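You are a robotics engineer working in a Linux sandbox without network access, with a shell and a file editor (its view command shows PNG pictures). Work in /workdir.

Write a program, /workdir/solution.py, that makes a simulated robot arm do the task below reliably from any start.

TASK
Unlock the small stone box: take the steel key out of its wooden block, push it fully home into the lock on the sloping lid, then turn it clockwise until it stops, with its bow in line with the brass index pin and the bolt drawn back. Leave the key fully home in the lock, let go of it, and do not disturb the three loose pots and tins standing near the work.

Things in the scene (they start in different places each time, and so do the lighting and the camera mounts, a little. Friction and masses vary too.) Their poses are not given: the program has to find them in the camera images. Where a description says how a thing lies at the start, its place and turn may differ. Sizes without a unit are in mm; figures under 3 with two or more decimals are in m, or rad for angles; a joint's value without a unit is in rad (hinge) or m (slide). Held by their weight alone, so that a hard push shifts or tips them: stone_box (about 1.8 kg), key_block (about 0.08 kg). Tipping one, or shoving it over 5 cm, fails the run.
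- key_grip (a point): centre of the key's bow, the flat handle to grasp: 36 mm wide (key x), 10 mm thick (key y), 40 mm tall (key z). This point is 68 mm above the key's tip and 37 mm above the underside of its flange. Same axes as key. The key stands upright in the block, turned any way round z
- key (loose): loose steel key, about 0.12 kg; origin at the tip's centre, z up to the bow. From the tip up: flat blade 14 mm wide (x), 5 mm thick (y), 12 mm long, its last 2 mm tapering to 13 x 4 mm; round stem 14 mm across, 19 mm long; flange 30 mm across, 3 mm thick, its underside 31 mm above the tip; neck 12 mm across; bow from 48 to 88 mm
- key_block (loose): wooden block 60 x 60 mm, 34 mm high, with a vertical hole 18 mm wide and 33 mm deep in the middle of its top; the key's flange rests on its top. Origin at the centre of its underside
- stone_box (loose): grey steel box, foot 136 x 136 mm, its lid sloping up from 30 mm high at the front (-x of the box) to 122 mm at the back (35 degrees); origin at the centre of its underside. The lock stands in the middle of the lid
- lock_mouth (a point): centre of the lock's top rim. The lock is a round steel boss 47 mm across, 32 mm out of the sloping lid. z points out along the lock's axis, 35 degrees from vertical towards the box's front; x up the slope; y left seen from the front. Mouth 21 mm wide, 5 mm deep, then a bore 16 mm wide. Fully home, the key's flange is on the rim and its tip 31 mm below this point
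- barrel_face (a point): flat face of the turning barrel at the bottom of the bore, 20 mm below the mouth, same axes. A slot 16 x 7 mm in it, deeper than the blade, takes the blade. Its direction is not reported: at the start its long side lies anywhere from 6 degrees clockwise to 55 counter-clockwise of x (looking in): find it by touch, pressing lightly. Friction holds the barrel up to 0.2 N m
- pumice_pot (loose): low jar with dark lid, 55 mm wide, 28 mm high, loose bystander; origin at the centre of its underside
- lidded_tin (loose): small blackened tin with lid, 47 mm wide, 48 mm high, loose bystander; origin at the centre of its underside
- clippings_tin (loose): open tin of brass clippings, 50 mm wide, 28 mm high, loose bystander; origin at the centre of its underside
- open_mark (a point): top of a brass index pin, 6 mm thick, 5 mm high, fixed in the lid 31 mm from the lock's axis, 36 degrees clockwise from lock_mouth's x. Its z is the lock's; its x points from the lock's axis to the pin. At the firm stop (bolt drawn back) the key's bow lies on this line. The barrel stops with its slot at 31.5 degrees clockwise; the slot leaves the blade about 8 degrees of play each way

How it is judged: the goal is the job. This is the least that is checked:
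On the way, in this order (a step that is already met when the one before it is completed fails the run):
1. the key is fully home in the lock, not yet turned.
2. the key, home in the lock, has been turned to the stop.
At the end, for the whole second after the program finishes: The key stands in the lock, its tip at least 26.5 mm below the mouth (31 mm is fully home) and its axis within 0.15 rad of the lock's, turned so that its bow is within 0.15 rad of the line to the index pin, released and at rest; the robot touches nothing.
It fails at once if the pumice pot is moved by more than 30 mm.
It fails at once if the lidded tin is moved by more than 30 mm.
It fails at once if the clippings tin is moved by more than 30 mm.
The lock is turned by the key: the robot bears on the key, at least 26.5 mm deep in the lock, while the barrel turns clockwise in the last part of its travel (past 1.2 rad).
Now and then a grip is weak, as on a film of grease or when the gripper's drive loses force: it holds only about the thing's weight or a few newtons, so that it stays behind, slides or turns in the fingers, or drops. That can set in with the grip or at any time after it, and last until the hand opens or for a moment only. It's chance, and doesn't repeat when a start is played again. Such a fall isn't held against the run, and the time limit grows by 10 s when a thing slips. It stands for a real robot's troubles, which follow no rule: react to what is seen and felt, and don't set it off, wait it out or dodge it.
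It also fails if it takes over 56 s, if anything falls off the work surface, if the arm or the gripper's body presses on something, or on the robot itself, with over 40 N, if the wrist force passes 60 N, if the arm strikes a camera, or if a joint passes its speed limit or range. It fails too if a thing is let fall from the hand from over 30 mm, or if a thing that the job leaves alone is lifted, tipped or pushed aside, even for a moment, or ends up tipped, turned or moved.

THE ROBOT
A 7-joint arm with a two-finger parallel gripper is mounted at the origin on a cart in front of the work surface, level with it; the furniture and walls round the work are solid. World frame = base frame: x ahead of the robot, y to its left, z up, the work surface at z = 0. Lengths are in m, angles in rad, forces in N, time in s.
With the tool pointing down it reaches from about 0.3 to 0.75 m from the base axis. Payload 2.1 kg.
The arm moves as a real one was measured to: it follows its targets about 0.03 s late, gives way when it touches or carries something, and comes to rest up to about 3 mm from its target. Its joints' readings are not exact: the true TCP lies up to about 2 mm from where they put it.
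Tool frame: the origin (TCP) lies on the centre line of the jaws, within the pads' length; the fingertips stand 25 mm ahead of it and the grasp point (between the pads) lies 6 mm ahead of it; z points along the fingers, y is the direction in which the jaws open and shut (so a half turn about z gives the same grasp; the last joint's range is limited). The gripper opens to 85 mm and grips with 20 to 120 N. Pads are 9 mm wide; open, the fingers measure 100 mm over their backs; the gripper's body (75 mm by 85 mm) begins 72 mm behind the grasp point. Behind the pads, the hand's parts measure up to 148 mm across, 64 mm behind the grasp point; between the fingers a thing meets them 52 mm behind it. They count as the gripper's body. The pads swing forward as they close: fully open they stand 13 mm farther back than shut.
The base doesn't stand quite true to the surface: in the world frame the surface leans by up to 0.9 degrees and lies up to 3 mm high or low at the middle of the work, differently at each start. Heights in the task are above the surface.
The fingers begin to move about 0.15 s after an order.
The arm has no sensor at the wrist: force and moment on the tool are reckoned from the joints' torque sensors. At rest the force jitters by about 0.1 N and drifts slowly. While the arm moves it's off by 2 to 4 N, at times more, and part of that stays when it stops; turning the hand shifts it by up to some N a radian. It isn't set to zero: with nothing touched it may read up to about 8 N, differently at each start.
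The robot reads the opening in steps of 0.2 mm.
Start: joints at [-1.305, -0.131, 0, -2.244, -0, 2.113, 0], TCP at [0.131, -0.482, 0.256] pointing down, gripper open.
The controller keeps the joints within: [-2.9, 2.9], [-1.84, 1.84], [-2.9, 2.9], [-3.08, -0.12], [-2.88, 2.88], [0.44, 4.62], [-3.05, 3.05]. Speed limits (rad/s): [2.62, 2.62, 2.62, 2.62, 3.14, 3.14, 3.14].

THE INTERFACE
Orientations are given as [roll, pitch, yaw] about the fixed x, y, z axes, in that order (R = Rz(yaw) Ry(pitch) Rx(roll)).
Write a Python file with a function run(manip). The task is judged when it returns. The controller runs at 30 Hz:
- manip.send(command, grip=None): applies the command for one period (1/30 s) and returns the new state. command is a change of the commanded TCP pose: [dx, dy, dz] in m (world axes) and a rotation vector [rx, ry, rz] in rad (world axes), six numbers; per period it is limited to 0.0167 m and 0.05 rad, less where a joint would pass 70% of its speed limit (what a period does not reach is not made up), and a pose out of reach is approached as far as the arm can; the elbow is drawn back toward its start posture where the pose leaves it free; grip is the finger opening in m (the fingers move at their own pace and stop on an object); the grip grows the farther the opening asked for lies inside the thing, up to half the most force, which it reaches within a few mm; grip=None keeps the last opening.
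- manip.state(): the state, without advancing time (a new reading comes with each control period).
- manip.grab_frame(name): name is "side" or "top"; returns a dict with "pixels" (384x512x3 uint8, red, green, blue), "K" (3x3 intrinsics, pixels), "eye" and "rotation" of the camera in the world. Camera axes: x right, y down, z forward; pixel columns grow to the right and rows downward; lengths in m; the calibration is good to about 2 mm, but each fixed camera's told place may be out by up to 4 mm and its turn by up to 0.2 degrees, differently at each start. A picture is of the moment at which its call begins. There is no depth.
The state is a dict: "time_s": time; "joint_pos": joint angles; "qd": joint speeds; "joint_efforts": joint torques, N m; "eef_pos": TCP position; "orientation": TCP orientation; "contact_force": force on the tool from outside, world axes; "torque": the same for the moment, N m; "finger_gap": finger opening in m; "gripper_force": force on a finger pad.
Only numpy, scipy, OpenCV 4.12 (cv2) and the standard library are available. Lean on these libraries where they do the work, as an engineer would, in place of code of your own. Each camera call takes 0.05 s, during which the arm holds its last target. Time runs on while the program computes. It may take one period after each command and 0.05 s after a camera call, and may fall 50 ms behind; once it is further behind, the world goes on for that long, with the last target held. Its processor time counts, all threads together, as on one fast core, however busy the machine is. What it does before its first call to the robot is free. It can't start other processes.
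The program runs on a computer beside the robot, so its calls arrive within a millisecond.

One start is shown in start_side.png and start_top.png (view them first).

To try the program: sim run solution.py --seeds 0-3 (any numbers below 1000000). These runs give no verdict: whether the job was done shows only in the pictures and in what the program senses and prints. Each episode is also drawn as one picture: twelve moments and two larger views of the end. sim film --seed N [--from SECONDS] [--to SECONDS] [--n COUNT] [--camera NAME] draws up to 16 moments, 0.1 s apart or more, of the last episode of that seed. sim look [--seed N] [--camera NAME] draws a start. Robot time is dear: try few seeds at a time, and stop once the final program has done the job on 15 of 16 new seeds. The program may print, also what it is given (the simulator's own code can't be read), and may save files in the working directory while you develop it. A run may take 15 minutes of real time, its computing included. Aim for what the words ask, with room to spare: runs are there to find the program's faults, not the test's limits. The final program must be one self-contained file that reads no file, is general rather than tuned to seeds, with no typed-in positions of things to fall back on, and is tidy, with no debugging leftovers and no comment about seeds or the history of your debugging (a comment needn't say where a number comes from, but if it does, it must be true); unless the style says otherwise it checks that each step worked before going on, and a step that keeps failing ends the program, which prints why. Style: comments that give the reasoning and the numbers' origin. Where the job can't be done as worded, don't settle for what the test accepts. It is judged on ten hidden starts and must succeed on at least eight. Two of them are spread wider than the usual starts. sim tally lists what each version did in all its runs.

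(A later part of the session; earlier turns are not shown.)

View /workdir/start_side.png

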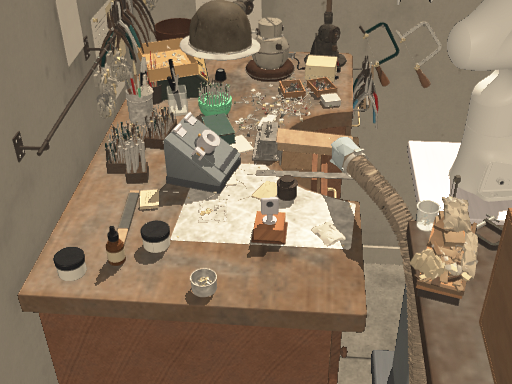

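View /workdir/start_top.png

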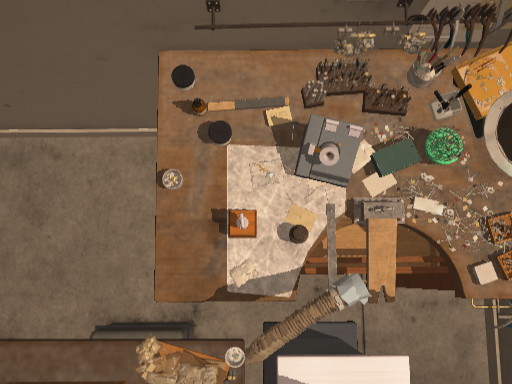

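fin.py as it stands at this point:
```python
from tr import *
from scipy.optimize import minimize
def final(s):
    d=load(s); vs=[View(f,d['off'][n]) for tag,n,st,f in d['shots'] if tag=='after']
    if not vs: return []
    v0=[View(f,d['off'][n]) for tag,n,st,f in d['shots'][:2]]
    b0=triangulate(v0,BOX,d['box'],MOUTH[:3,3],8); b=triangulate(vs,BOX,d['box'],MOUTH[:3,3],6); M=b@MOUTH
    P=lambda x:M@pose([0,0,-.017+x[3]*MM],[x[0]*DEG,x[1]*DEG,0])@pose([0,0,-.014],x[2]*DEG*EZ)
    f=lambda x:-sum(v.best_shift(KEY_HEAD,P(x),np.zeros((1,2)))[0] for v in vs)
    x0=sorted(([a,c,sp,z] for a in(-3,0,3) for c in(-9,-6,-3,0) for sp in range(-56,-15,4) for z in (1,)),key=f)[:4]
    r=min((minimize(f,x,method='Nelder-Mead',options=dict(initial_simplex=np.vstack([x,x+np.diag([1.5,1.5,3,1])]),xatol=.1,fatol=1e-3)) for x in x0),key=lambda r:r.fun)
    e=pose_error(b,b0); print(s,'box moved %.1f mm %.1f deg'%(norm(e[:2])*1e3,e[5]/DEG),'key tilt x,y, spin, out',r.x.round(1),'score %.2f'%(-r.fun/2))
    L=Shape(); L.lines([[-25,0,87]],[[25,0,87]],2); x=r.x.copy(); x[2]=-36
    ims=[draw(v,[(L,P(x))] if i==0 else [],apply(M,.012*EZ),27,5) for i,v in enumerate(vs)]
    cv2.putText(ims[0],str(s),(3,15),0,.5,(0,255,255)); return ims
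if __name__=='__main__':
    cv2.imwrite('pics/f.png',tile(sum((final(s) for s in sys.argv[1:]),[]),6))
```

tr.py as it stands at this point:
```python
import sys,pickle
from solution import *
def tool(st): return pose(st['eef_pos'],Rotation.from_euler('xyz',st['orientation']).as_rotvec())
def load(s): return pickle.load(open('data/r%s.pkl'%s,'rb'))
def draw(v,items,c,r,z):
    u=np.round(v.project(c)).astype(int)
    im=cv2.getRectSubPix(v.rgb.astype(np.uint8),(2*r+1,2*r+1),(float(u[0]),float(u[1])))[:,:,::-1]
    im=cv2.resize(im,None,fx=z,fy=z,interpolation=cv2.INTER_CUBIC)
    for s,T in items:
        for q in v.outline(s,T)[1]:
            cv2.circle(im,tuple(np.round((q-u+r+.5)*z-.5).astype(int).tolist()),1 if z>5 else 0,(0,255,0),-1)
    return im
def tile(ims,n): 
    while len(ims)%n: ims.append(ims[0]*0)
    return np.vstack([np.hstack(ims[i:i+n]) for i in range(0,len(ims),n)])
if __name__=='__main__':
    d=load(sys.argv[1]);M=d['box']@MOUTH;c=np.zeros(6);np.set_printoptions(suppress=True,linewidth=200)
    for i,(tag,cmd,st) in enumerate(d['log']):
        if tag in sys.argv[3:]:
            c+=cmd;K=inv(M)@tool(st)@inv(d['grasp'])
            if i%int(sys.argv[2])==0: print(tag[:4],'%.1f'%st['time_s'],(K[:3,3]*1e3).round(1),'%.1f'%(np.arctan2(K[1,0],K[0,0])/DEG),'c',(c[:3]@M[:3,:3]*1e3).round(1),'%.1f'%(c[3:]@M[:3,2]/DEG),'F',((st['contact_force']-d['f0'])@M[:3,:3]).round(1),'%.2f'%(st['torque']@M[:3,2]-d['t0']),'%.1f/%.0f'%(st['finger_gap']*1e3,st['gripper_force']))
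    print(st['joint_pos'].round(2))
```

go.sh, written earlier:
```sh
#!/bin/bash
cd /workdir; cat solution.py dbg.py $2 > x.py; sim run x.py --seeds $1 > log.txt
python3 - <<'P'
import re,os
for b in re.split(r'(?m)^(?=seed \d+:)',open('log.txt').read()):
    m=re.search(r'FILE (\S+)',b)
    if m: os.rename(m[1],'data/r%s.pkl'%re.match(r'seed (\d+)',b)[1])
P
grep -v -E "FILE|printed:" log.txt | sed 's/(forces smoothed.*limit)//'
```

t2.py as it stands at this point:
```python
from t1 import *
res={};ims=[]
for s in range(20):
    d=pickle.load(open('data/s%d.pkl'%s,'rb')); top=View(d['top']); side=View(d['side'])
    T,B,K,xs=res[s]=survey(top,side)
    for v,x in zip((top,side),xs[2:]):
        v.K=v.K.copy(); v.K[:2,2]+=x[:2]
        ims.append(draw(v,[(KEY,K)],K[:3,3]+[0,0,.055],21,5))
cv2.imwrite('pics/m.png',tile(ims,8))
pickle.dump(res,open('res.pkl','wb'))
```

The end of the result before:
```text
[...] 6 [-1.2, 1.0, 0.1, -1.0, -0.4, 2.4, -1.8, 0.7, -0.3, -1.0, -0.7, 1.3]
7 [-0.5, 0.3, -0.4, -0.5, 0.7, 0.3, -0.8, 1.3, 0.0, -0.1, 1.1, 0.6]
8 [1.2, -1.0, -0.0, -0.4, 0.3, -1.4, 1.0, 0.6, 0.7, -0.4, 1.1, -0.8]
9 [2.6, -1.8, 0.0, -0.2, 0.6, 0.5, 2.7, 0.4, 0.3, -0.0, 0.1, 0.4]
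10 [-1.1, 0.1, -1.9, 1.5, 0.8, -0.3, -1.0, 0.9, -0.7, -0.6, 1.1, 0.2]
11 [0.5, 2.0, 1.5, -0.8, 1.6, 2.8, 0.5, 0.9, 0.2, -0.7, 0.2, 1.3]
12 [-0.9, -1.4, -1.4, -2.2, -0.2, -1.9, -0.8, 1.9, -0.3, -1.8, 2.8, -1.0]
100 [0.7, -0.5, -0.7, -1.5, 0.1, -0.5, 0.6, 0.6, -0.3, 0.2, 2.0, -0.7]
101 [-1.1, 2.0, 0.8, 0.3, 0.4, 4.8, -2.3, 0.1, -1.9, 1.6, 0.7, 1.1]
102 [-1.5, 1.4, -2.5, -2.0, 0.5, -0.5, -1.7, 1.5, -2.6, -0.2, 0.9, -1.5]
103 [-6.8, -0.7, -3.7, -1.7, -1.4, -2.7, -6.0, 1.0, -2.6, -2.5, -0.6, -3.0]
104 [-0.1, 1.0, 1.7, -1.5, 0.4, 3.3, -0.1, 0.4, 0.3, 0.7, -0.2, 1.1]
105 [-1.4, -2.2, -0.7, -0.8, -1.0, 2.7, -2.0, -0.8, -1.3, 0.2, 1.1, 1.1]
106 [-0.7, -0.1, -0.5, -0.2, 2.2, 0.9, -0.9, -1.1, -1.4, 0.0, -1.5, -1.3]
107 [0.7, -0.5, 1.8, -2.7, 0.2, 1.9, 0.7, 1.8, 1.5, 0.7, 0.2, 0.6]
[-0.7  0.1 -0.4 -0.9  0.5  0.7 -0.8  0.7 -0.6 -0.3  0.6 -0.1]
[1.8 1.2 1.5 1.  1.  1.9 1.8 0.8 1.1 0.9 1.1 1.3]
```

```bash
cd /workdir; sed -n '1,82p;215,222p;345,800p' solution.py; awk 'length>115' solution.py
```

```bash
cd /workdir; ./go.sh 103 | cut -c1-250; python3 fin.py 103
```

```text
"""Take the key from its block, push it home in the box's lock and turn it to the stop.

Things are found by fitting edge models to the two cameras' pictures. The cameras' told
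poses can be out by nearly a centimetre at the work, more than the lock's mouth forgives,
so the hand is first shown to both of them and their error is taken out. The slot and
the seat are then found by touch. The stop is found by eye, when the box starts to follow
the key: the torque reading drifts by more than it takes to turn the whole box.

Poses are 4x4 matrices. "Spin" is the angle of the key's bow about the lock's axis,
counter-clockwise from up the slope; "depth" is that of the key's tip below the mouth.
"""
import cv2
import numpy as np
from numpy.linalg import inv, norm
from scipy.ndimage import gaussian_filter1d
from scipy.optimize import least_squares
from scipy.spatial import ConvexHull
from scipy.spatial.transform import Rotation

cv2.setNumThreads(1)  # processor time counts for all threads together

MM = 1e-3
DEG = np.pi / 180
DT = 1 / 30
EX, EY, EZ = np.eye(3)
IDENTITY = np.eye(4)
CAMERAS = ("top", "side")


class Failure(Exception):
    """A step has failed for good; the message says why."""


def pose(position=(0, 0, 0), rotvec=(0, 0, 0)):
    T = np.eye(4)
    T[:3, :3] = cv2.Rodrigues(np.asarray(rotvec, float))[0]
    T[:3, 3] = position
    return T


def apply(T, points):
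    return points @ T[:3, :3].T + T[:3, 3]


def raised(T, height):
    return pose(height * EZ) @ T


def pose_error(goal, T):
    """The shift and rotation vector, in world axes, that take T to goal."""
    return np.r_[goal[:3, 3] - T[:3, 3], Rotation.from_matrix(goal[:3, :3] @ T[:3, :3].T).as_rotvec()]


def span(low, high, step):
    return np.arange(low, high + step / 2, step)


def grid(xs, ys=None):
    return np.stack(np.meshgrid(xs, xs if ys is None else ys), axis=-1).reshape(-1, 2)


# From the task: the lid rises from 30 to 122 mm, so its middle is 76 mm high.
SLOPE = 35 * DEG
LID = pose(76 * MM * EZ, -SLOPE * EY)
MOUTH = LID @ pose(32 * MM * EZ)
KEY_IN_BLOCK = pose(3 * MM * EZ)  # flange 31 mm above the tip, on a 34 mm block
FACE_DEPTH = 20 * MM
HOME_DEPTH = 31 * MM
PIN_SPIN = -36 * DEG
STOP_SPIN = -(31.5 + 8) * DEG  # the slot's stop plus the blade's play

# The fingertips, 25 mm ahead of the TCP, end 4.5 mm above the foot of the bow. Much lower
# and the pads would close on the round neck, which is thicker, and let the key twist.
BOW_FOOT = 48 * MM
FINGERTIPS = BOW_FOOT + 4.5 * MM
DOWN = pose(rotvec=np.pi * EX)
TOOL_ON_KEY = pose((FINGERTIPS + 25 * MM) * EZ) @ DOWN
OPENING = 40 * MM  # ample for the 10 mm bow, yet keeps the hand narrow among the pots
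# Halfway round the base from the start: above the bench's tools, clear of both cameras' views.
ASIDE = pose([0.42, -0.18, 0.32], -0.9 * EZ) @ DOWN


        s.prism(knuckle * [1, side, 1] - 13 * EX, knuckle * [1, side, 1] + 13 * EX, 5)
    return s


def gripped(key):
    """Add the fingers to a key model as things that hide it."""
    for ends in finger_parts(10):
        key.solid(*ends, pose(FINGERTIPS * EZ))


def spot_box(top):
    """Rough pose of the box: a grey patch about 55 pixels wide whose edges fit."""
    _, saturation, value = cv2.split(cv2.cvtColor(top.rgb / 255, cv2.COLOR_RGB2HSV))
    grey = (saturation < 0.33) & (value > 0.25) & (value < 0.8)
    points = candidates(top, local_mean(grey, 51) - 0.8 * local_mean(grey, 81), LID[2, 3])
    _, yaw, point = search(top, BOX, points, span(-60, 60, 5) * DEG, grid(span(-12, 12, 1.5)))
    score, yaw, point = search(top, BOX, [point], yaw + span(-5, 5, 1) * DEG, grid(span(-2, 2, 0.5)))
    if score < 0.42:
        raise Failure(f"the box is not to be seen (best match {score:.2f})")
    return pose(point * [1, 1, 0], yaw * EZ)


def spot_block(top):
    """Rough pose of the block: a strongly coloured patch 25 pixels wide with a dull middle."""
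    chroma = np.ptp(top.rgb, axis=2)
    response = local_mean(chroma, 25) - 0.4 * local_mean(chroma, 9) - 0.5 * local_mean(chroma, 45)
    score, yaw, point = search(top, BLOCK, candidates(top, response, 34 * MM),
                               span(0, 84, 6) * DEG, grid(span(-4, 4, 1)))
    if score < 0.38:
        raise Failure(f"the key's block is not to be seen (best match {score:.2f})")
    return pose(point * [1, 1, 0], yaw * EZ)


def triangulate(views, shape, T, anchor, reach, yaw_weights=(0.75, 0.25)):
    """Refine pose T in the (top, side) views by crossing the rays to the model point `anchor`.

    Yaw shows best from above, hence the weights.
    """
    shifts, turns = zip(*(view.fit(shape, T, reach) for view in views))
    expected = apply(T, anchor)
    pixels = [view.project(expected) + shift for view, shift in zip(views, shifts)]
    rays = [view.ray(pixel) for view, pixel in zip(views, pixels)]
    across = [np.eye(3) - np.outer(ray, ray) for ray in rays]
    point = np.linalg.solve(sum(across), sum(a @ view.eye for a, view in zip(across, views)))
    if abs(point[2] - expected[2]) > 12 * MM:
        # The surface cannot be that far out: the side view has matched something else.
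        point = views[0].on_plane(pixels[0], expected[2])
    T = T @ pose(rotvec=np.dot(yaw_weights, turns) * EZ)
    return pose(point - apply(T, anchor)) @ T


def camera_error(view, tool):
    """Score, and by how many pixels the open hand appears away from where the arm says it is."""
    score, shift = view.locate(HAND, tool, 8)
    # The long edges fix the fingers sideways but hardly lengthways. For that, find where each
    # bright plate ends against its black knuckle, a step that no background can disturb.
    along = span(-8, 8, 0.25) * MM
    near_side = np.sign(apply(inv(tool), view.eye)[0])
    ends = np.array([[8 * near_side, side * (OPENING / MM / 2 + 4.7), 23.3 - 56] for side in (1, -1)]) * MM
    pixels = view.project(apply(tool, ends[:, None] + along[:, None] * EZ))
    brightness = cv2.remap(view.rgb, (pixels + shift).astype(np.float32), None, cv2.INTER_LINEAR).mean(axis=2)
    steps = gaussian_filter1d(brightness, 5, order=1, mode="nearest").argmax(axis=1)
    return score, shift + (pixels[[0, 1], steps] - view.project(apply(tool, ends))).mean(axis=0)


def followed_box(before, box_before, view, guess):
    """Pose of the box after it has slid on the bench, from two views by one camera.

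    Its edges are compared with how they looked before, so errors of the model cancel.
    """
    points, _, normals = before.outline(BOX, box_before)
    band = np.array([-1, 0, 1])[:, None, None] * normals

    def profiles(picture, T):
        pixels = (picture.project(apply(T, points)) + band).astype(np.float32)
        gx, gy = (cv2.remap(g, pixels, None, cv2.INTER_LINEAR)[..., 1] for g in picture.gradients[0])
        return np.tanh((gx * normals[:, 0] + gy * normals[:, 1]).ravel() / 20)

    def misses(x):  # x: mm, mm, degrees
        return profiles(view, moved(x)) - template

    def moved(x):
        return guess @ pose([x[0] * MM, x[1] * MM, 0], x[2] * DEG * EZ)

    def slopes(x):  # steps well above the 1/32 pixel in which OpenCV interpolates
        return np.transpose([misses(x + d) - misses(x - d) for d in 0.3 * np.eye(3)]) / 0.6

    template = profiles(before, box_before)
    start = min((np.r_[xy, 0] for xy in grid(span(-4, 14, 2), span(-6, 6, 3))), key=lambda x: norm(misses(x)))
    return moved(least_squares(misses, start, slopes, loss="cauchy", f_scale=0.2, ftol=1e-4).x)


def key_in_block(views, rough_block):
    """Pose of the key standing in its block, turned any way about its axis."""
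    seat = triangulate(views, BLOCK, rough_block, 34 * MM * EZ, 8) @ KEY_IN_BLOCK
    shifts = grid(span(-1, 1, 0.5))  # the hole leaves the key 2 mm, about a pixel
    keys = [seat @ pose(rotvec=yaw * EZ) for yaw in span(0, 177.5, 2.5) * DEG]
    scores = [np.dot([0.7, 0.3], [view.best_shift(KEY_HEAD, key, shifts)[0] for view in views])
              for key in keys]
    if max(scores) < 0.4:
        raise Failure(f"the key is not standing in its block (best match {max(scores):.2f})")
    # The bow is too small for the fine fit to improve on this yaw.
    return triangulate(views, KEY_HEAD, keys[np.argmax(scores)], 60 * MM * EZ, 1, yaw_weights=(0, 0))


def slid_key(view, shape, key, sideways, lengthways, tilts):
    """Pose and score of a key expected at `key` that may have moved in the pads' plane."""
    pivot = pose(70 * MM * EZ)  # middle of the pads' hold on the bow
    slides = grid(sideways, lengthways) @ np.array([EX, EZ])
    shifts = view.project(apply(key @ pivot, slides)) - view.project((key @ pivot)[:3, 3])
    matches = []
    for tilt in tilts:
        turn = pivot @ pose(rotvec=tilt * EY) @ inv(pivot)
        score, best = view.best_shift(shape, key @ turn, shifts)
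        matches.append((key @ pose(slides[best]) @ turn, score))
    return max(matches, key=lambda match: match[1])


# ------------------------------------------------------------------------------ robot

class Robot:
    def __init__(self, manip):
        self.manip = manip
        self.offsets = {name: np.zeros(2) for name in CAMERAS}  # shared by all views of a camera
        self.read(manip.state())

    def read(self, state):
        self.tool = pose(state["eef_pos"], Rotation.from_euler("xyz", state["orientation"]).as_rotvec())
        self.force = np.asarray(state["contact_force"])
        self.gap = state["finger_gap"]
        self.squeeze = state["gripper_force"]

    def step(self, command=(0,) * 6, grip=None):
        self.read(self.manip.send(list(command), grip))

    def wait(self, seconds, grip=None):
        for _ in range(round(seconds / DT)):
            self.step(grip=grip)

    def move(self, goal, speed=0.4, turn_rate=1.2, within=0.6 * MM, abort=lambda: False):
        """Go straight to a pose through free space; a large `within` makes it a via point.

        It steers by the measured pose, as the controller drops what a period cannot reach.
        """
        pace, free_force = 0, self.force
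        for _ in range(round(7 / DT)):
            error = pose_error(goal, self.tool)
            if max(norm(error[:3]), 0.1 * norm(error[3:])) < within or abort():
                return
            if norm(self.force - free_force) > 35:
                raise Failure(f"the hand has run into something at {self.tool[:3, 3].round(3)}")
            left = max(norm(error[:3]) / speed, norm(error[3:]) / turn_rate)  # s at full pace
            # Speed up in 0.3 s, brake in 0.45 s, and close a fifth of the rest per period.
            pace = min(1, pace + DT / 0.3, np.sqrt(2 * left / 0.45), 0.2 * left / DT)
            self.step(error / left * pace * DT)
        raise Failure(f"the arm cannot reach {goal[:3, 3].round(3)}")

    def look(self, name, background=None):
        return View(self.manip.grab_frame(name), self.offsets[name], background)

    def empty(self):
        return self.gap < 4 * MM

    def firm(self):
        """A good grip on the bow reads about 8.2 mm and 60 N."""
        return 6 * MM < self.gap < 11 * MM and self.squeeze > 30


# -------------------------------------------------------------------------------- job

class Job:
    def __init__(self, manip):
        self.robot = Robot(manip)
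        self.start_views = [self.robot.look(name) for name in CAMERAS]
        self.box = self.start_box = spot_box(self.start_views[0])
        self.block = spot_block(self.start_views[0])
        self.grasp = TOOL_ON_KEY  # the tool's pose in the key's frame
        self.slipped = False  # whether the key has been seen to move in this grip
        self.home_depth = HOME_DEPTH  # until it has been felt
        self.force_zero = np.zeros(3)  # the force read in front of the lock, touching nothing

    @property
    def mouth(self):
        return self.box @ MOUTH

    @property
    def key(self):
        return self.robot.tool @ inv(self.grasp)

    @property
    def depth(self):
        return -(inv(self.mouth) @ self.key)[2, 3]

    @property
    def descent(self):
        """Like depth, but from the tip's height: it does not grow when the box slides away."""
        return (self.mouth - self.key)[2, 3] / np.cos(SLOPE)

    @property
    def spin(self):
        x, y, _ = self.key[:3, 0] @ self.mouth[:3, :3]
        return np.arctan2(y, x)

    def in_lock(self, depth, spin=0):
        return self.mouth @ pose(-depth * EZ, spin * EZ)

    def calibrate(self):
        """Show the open fingers to both cameras and take each camera's error out."""
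        robot = self.robot
        robot.step(grip=OPENING)
        robot.move(ASIDE, within=0.08)
        # Rolled 50 degrees, with the jaws along x, both cameras see the fingers in profile.
        # They are held near both lock and key, well above the 122 mm of the box.
        x, y, _ = 0.65 * self.mouth[:3, 3] + 0.35 * self.block[:3, 3]
        profile = pose([x, y, 0], 50 * DEG * EX) @ pose(rotvec=-90 * DEG * EZ) @ DOWN
        shifts = {name: [] for name in CAMERAS}
        for height in (0.24, 0.22, 0.20):  # each height gives another background
            robot.move(raised(profile, height), within=3 * MM)
            robot.wait(0.15)
            for name, background in zip(CAMERAS, self.start_views):
                score, shift = camera_error(robot.look(name, background), robot.tool)
                if score > 0.3:
                    shifts[name].append(shift)
        for name in CAMERAS:
            if not shifts[name]:
                raise Failure(f"the {name} camera cannot make out the fingers")
            robot.offsets[name] += np.median(shifts[name], axis=0)
        self.box = self.start_box = triangulate(self.start_views, BOX, self.box, MOUTH[:3, 3], 8)

    def key_lags(self):
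        """Whether the side camera shows the key clearly below where the fingers took it."""
        view, sideways = self.robot.look("side"), span(-3, 3, 1) * MM
        _, held = slid_key(view, HELD_HEAD, self.key, sideways, span(-4, 4, 1) * MM, [0])
        _, lagging = slid_key(view, HELD_HEAD, self.key, sideways, span(-20, -5, 1) * MM, [0])
        return lagging > held + 0.02

    def pull_key(self, key):
        """Grip the key standing in its block and lift it clear. False if the grip fails."""
        robot = self.robot
        # Of the two equal grasps, take the one that keeps the last joint clear of its limits.
        if not -100 * DEG < np.arctan2(key[1, 0], key[0, 0]) <= 80 * DEG:
            key = key @ pose(rotvec=np.pi * EZ)
        self.grasp, self.slipped = TOOL_ON_KEY, False
        grip = key @ TOOL_ON_KEY
        robot.move(raised(grip, 0.14), turn_rate=1.4, within=0.015)
        robot.move(raised(grip, 0.06), 0.2, within=0.005)
        for tries_left in (2, 1, 0):
            robot.move(grip, 0.12)
            robot.wait(0.6, grip=0)
            if robot.firm():
                # With 13 mm of it still in the hole, a key that does not follow falls back in.
                # On the last try a key that hangs low will do, as aim() allows for that.
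                robot.move(raised(grip, 18 * MM), 0.08, within=MM)
                if robot.firm() and not (tries_left and self.key_lags()):
                    # The tip ends about 0.16 m high, above the box.
                    robot.move(raised(grip, 0.17), 0.25, within=0.015, abort=robot.empty)
                    return not robot.empty()
                landed = robot.force[2] + 6
                robot.move(grip, 0.03, within=2 * MM, abort=lambda: robot.force[2] > landed)
            print("the grip on the key is not sound: gripping again")
            robot.wait(0.6, grip=OPENING)
        return False

    def aim(self):
        """Bring the key's tip in front of the mouth, measuring how it sits. False if it is lost."""
        robot = self.robot
        # At zero spin the bow faces the side camera, which so sees any slide or turn in the
        # pads. The first look is from 45 mm out, which leaves room for a key that has slid.
        robot.move(self.in_lock(-0.07) @ self.grasp, 0.3, 1.0, within=0.025, abort=robot.empty)
        for attempt, depth in enumerate((-45 * MM, -20 * MM, -25 * MM, -20 * MM)):
            robot.move(self.in_lock(depth) @ self.grasp, 0.15, 0.7, within=MM, abort=robot.empty)
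            robot.wait(0.1)
            if robot.empty():
                return False
            view = robot.look("side", self.start_views[1])
            near, fine = span(-4, 4, 1) * MM, span(-1.5, 1.5, 0.3) * MM
            seen, score = slid_key(view, HELD_KEY, self.key, near, near, [0])
            # A loose key can slide by the pads' hold on it, and swing until it hangs upright.
            far, far_score = slid_key(view, HELD_KEY, self.key, span(-12, 9, 1.5) * MM,
                                      span(-36, 6, 1.5) * MM, span(-16, 40, 4) * DEG)
            moved = far_score > score + 0.04
            seen, score = slid_key(view, HELD_KEY, far if moved else seen, fine, fine,
                                   span(-3, 3, 1) * DEG if moved else [0])
            if score < 0.2:
                continue
            self.grasp = inv(seen) @ robot.tool
            if moved:
                print("the key has moved in the fingers: aiming again")
                self.slipped = True
            elif attempt > 0:
                robot.move(self.in_lock(-8 * MM) @ self.grasp, 0.06, abort=robot.empty)
                robot.wait(0.2)
                self.force_zero = robot.force
                return not robot.empty()
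        raise Failure("the key cannot be seen to sit still in the fingers")

    def track_box(self):
        """Follow the box, which slides under a few newtons, with the side camera."""
        self.box = followed_box(self.start_views[1], self.start_box, self.robot.look("side"), self.box)

    def nudge(self, shift=(0, 0, 0), spin_rate=0):
        """One period of shifting the key (world axes) and spinning it about its own axis."""
        turn = spin_rate * DT * self.mouth[:3, 2]
        lever = (self.robot.tool - self.key)[:3, 3]
        self.robot.step(np.r_[shift + np.cross(turn, lever), turn])

    def press(self, force, spin_rate=0, sideways=(0, 0)):
        """One period of pressing the key along the lock's axis; returns the force felt."""
        axes = self.mouth[:3, :3]
        felt = (self.robot.force - self.force_zero) @ axes[:, 2]
        # The arm yields about 1 mm to 3 N, so 0.11 mm/N takes out a third of the error.
        inward = np.clip(0.11 * MM * (force - felt), -0.8 * MM, 0.5 * MM)
        self.nudge(axes @ [*sideways, -inward], spin_rate)
        return felt

    def push(self, force, centring=False):
        """Press until the key has stood still for 0.25 s under most of the force."""
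        depths = []
        for _ in range(round(5 / DT)):
            # Joint friction lets the hand wander by a millimetre: steer it until the bore does.
            off_axis = (inv(self.mouth) @ self.key)[:2, 3]
            steering = centring and self.depth < 5 * MM and len(depths) < 1.2 / DT
            felt = self.press(force, sideways=-0.12 * off_axis * steering)
            depths.append(self.descent)
            stalled = len(depths) > 8 and depths[-1] - depths[-9] < 0.3 * MM and felt > 0.7 * force
            if stalled or self.robot.empty():
                return

    def feel_for_bore(self, force):
        """Slide the tip along a spiral. True if it sinks off the rim or the step in the mouth."""
        # The bore leaves the blade 1.2 mm along x and 2.6 mm along y, hence the oval.
        angles = span(0, 7 * np.pi, 2 * np.pi * DT)
        spiral = np.c_[1.5 * np.cos(angles), 2 * np.sin(angles)] * MM * angles[:, None] / (2 * np.pi)
        path = np.vstack([spiral, np.linspace(spiral[-1], 0, 12)])
        caught = self.descent
        for sideways in np.diff(path, axis=0):
            self.press(force, sideways=sideways)
            if self.descent > caught + 2.5 * MM:
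                return True
        return False

    def feel_for_slot(self, force, end, wobble):
        """Spin the blade on the barrel's face towards `end`. True if it sinks on the way."""
        start, direction = self.descent, np.sign(end - self.spin)
        for time in span(0, 5, DT):
            sunk = self.descent - start
            if sunk > 3.5 * MM or direction * (end - self.spin) < 0:
                break
            phase = 3 * np.pi * time
            circling = wobble * 3 * np.pi * DT * np.array([np.cos(phase), np.cos(1.5 * phase)])
            self.press(force, direction * (8 if sunk > 1.8 * MM else 22) * DEG, circling)
        return sunk > 3.5 * MM

    def insert(self):
        """Push the key fully home; the depth at which it stalls tells what is in its way."""
        # A key that slid down in the fingers may get pushed back up, as far as the ledge of
        # its neck lets it. Suppose so at first, and once that leads nowhere, suppose not.
        slack = self.slipped * max(0, (self.grasp - TOOL_ON_KEY)[2, 3] + FINGERTIPS - BOW_FOOT)
        # The slot lies between -6 and 55 degrees and takes the blade within 8 of that, so
        # sweeps between 0 and 58 find it and cannot turn the barrel towards its stop.
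        end, misses = 58 * DEG, 0
        for attempt in range(7):
            force = 4 + 0.5 * attempt  # lightly at first: about 6 N along the axis slides the box
            self.push(force, centring=attempt == 0)
            if self.robot.empty():
                break
            self.track_box()
            depth = self.depth
            pushed_back = 0 < slack < depth + 2 * MM and (misses == 0 or depth > HOME_DEPTH + 4 * MM)
            depth -= slack * pushed_back
            if depth > HOME_DEPTH - 4.5 * MM:  # depths are good to about 3 mm
                if not self.slipped:
                    self.home_depth = min(depth, HOME_DEPTH)  # any more may be the fingers sliding
                return True
            if misses == 3:
                break
            if depth < FACE_DEPTH - 8.5 * MM:
                if not self.feel_for_bore(force - 1):
                    if not pushed_back:
                        break
                    misses += 1
            else:
                # Just short of the face, the stem's shoulder may be on the step: wobble it off.
                wobble = 1.5 * MM * (misses > 0 or depth < FACE_DEPTH - MM)
                if not self.feel_for_slot(force, end, wobble):
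                    end, misses = 58 * DEG - end, misses + 1
        return False

    def draw_back(self, distance):
        away = pose(distance * self.mouth[:3, 2]) @ self.robot.tool
        self.robot.move(away, 0.08, within=0.01)

    def put_home(self):
        """Get the key that is in the hand fully home. False if it is lost on the way."""
        for _ in range(3):
            if not self.aim():
                return False
            if self.insert():
                return True
            print("the key does not go home: backing out to look again")
            self.draw_back(0.05)
            self.track_box()
        raise Failure("the key will not go home in the lock")

    def bear_down(self, force):
        """Lean on the key straight downwards, which holds it home and the box on the bench."""
        for _ in range(round(0.6 / DT)):
            felt = (self.robot.force - self.force_zero)[2]
            self.nudge(np.clip(0.08 * MM * (felt - force), -0.6 * MM, 0.6 * MM) * EZ)

    def spin_to(self, spin, rate):
        """Spin the key while the grip lasts."""
        periods = int(abs(spin - self.spin) / (rate * DT)) + 1
        rate = (spin - self.spin) / (periods * DT)
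        for _ in range(periods):
            self.nudge(spin_rate=rate)
            if not self.robot.firm():
                return

    def turn(self):
        """Turn the key clockwise. True if it meets the stop, about where it should."""
        robot = self.robot
        self.bear_down(10)
        self.track_box()
        self.spin_to(STOP_SPIN, 40 * DEG)
        gap, box = robot.gap, None
        # Under load the key lags the hand by 7 to 22 degrees, so creep on until the stop
        # drags the box round or, should the box stand fast, prises the fingers apart.
        for _ in range(25):
            robot.step()
            self.track_box()
            if box is None or self.spin > STOP_SPIN - DEG:
                box = self.box
            if not robot.firm() or self.spin < STOP_SPIN - 33 * DEG:
                break
            dragged = pose_error(box, self.box)[5]
            resisted = dragged > 0.6 * DEG or robot.gap > gap + 0.6 * MM
            if (resisted and self.spin < STOP_SPIN - 7 * DEG) or dragged > 3 * DEG:
                return True
            self.spin_to(self.spin - 2 * DEG, 21 * DEG)
        return False

    def release(self):
        self.bear_down(2)  # or the arm would spring down as the fingers open
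        self.robot.wait(0.6, grip=OPENING)

    def regrip(self):
        """Take a fresh grip on the key, which the lock holds meanwhile."""
        print("the grip is no longer sound: gripping the key again in the lock")
        self.release()
        self.track_box()
        spin = max(self.spin, PIN_SPIN)
        self.grasp, self.slipped = TOOL_ON_KEY, False
        # Let go of, the key leans on the edge of its flange and so rises a little.
        self.robot.move(self.in_lock(self.home_depth - 2 * MM, spin) @ self.grasp, 0.05)
        self.robot.wait(0.2)
        self.force_zero = self.robot.force
        self.robot.wait(0.6, grip=0)

    def unlock(self):
        for attempt in range(3):
            if attempt or self.slipped or not self.robot.firm():
                self.regrip()
            if self.turn():
```

```text
seed 103: ran (30.07 s, 1.55 s of it while the program computed)
  peaks : {'wrist_N': 10.31, 'joint_speed': 0.7}
    4.8 calibrate -> None | key [ 21.4 123.8  44.9][ -38.7   30.3 -135.5] F [ 3.  -0.7  2.5] gap 39.9/0
      off {'top': array([-3.45417895,  0.24110145]), 'side': array([ 0.53345957, -0.21445494])} box [530.1 154.3  -3.4][ 0.   0.  19.6] block [371.3 289.8   0. ][ 0.  0. 12.]
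        fit 0.47 fit 0.53 fit 0.45 fit 0.56 fit 0.45 fit 0.57 fit 0.63 fit 0.57
    10.7 pull_key -> True | key [-37.9 174.6  99.2][11.4 33.3 20.2] F [2.2 3.5 4.4] gap 8.2/58
        fit 0.63 fit 0.66 fit 0.56 fit 0.53 slid 0.41(-2.0 -2.0 -0) slid 0.32(-3.0 -5.0 -0)
    14.0 aim -> True | key [ 1.6 -0.5  8. ][-0.1 -0.2  0.1] F [0. 0. 0.] gap 8.2/58
      inhand [-3.4  0.  -0.3][-0.  0. -0.]
        slid 0.40(-3.0 -0.0 0) slid 0.40(-3.0 -0.0 0) slid 0.41(-0.0 -0.0 0) slid 0.42(-1.0 -0.0 0) slid 0.41(-0.0 -0.0 0) slid 0.43(0.6 -0.3 0)
    15.3 push -> None | key [ 0.1  0.3 -5.6][ 0.  -0.1  0.1] F [-1.8 -1.5  3.6] gap 8.2/59
    17.8 feel_for_bore -> True | key [-0.8  4.8 -7.8][ 0.1 -0.1  0. ] F [ 1.2  1.3 -0.3] gap 8.2/58
        (0: 0.2 0.1 -0.0 59N)
    19.1 push -> None | key [ -1.3   2.4 -22.8][-0.  -0.2  0.1] F [ 1.1 -0.3  4.1] gap 8.2/59
    20.0 feel_for_slot -> True | key [ -4.4   0.6 -24.3][ 0.1 -0.1 17.5] F [ 1.  -1.5 -0.1] gap 8.2/58
        (0: 3.5 1.8 -0.4 59N)
    20.8 push -> None | key [ -4.    0.6 -32. ][ 0.1 -0.2 17.8] F [-0.  -2.1  5.2] gap 8.2/59
    20.8 insert -> True | key [ -4.3   0.3 -31.8][ 0.1 -0.2 17.8] F [-0.  -2.1  5.2] gap 8.2/59
        (18: 3.7 2.3 -0.3 59N)
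    24.6 turn -> True | key [ -3.4   3.7 -31.7][  1.4   0.2 -55.8] F [3.7 0.  5.6] gap 8.2/64
        (18: 4.9 3.3 -0.5 60N) (-39: 6.2 4.0 -1.3 63N) (-41: 6.2 3.9 -1.3 62N) (-43: 6.2 3.9 -1.3 62N) (-45: 6.2 3.9 -1.3 62N) (-47: 6.2 3.9 -1.3 62N) (-49: 6.1 4.0 -1.3 62N) (-51: 6.1 4.0 -1.3 62N) (-53: 6.1 4.0 -1.3 63N) (-55: 6.2 3.9 -1.5 64N) (-5
    27.4 let_go -> None | key [-5.7  1.9 48.3][  1.    0.4 -50.1] F [ 2.8 -2.4 -1.1] gap 39.9/0
        (-50: 6.5 3.8 -2.3 0N) slid 0.51(-1.0 3.0 -0)
    unlocked
    END 27.4
seed 103 drawn, picture: /workdir/pics/film_58_103.png
1 run
103 box moved 7.5 mm -2.5 deg key tilt x,y, spin, out [ -1.4  -5.7 -35.3   1.1] score 0.46
```

```bash
cd /workdir; python3 - <<'E'
from tr import *
np.set_printoptions(suppress=True)
ims=[]
for s in (103,9,105,101):
  d=load(s); v0=View(d['shots'][1][3],d['off']['side'])
  for tag,n,st,f in d['shots']:
    if tag in('aim','insert'):
        v=View(f,d['off'][n],v0);K=tool(st)@inv(d['grasp']);a=span(-6,6,.3)*MM
        k,sc=slid_key(v,HELD_KEY if tag=='aim' else HELD_HEAD,K,a,a,span(-6,6,1)*DEG);e=inv(K)@k
        print(s,tag,st['joint_pos'].round(2),(e[:3,3]*1e3).round(1),round(e[0,2]/DEG),round(sc,2))
        if s==103: ims.append(draw(v,[(HELD_KEY,K)],apply(K,.03*EZ),25,7))
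cv2.imwrite('pics/m.png',tile(ims,5))
E
```

View /workdir/pics/m.png

```text
103 aim [ 0.42 -0.37 -0.18 -2.96 -0.03  3.21 -0.09] [ 1.2 -0.   0. ] -1 0.41
103 aim [ 0.49 -0.24 -0.25 -2.91 -0.02  3.29 -0.09] [-0.9 -0.  -1.8] -1 0.43
103 insert [ 0.64 -0.13 -0.42 -2.87 -0.11  3.36 -0.02] [ 1.5 -0.   0.9] 1 0.35
103 insert [ 0.53 -0.04 -0.34 -2.84 -0.28  3.42  0.14] [-0.9 -0.   0.3] 0 0.36
103 insert [ 0.38  0.01 -0.2  -2.81 -0.31  3.44 -0.13] [ 1.3 -0.   1. ] -3 0.37
9 aim [ 0.9  -0.21 -0.87 -2.69  0.32  3.14 -0.61] [-1.8  0.   0. ] 2 0.43
9 aim [ 1.37 -0.18 -1.3  -2.64  0.45  3.19 -0.72] [-1.8 -0.   0. ] 2 0.42
105 aim [-0.15 -0.15  0.41 -2.64 -0.82  3.08  0.99] [-0.3 -0.  -0.6] 1 0.47
105 aim [-0.14 -0.04  0.36 -2.54 -1.14  3.06  1.27] [-0.   0.   0.3] 1 0.49
101 aim [-0.07 -0.09  0.27 -2.6  -0.83  3.12  0.89] [ 0. -0.  0.] -1 0.5
101 aim [-0.04  0.04  0.21 -2.48 -1.2   3.12  1.22] [-1.2 -0.  -0.6] 1 0.46
```

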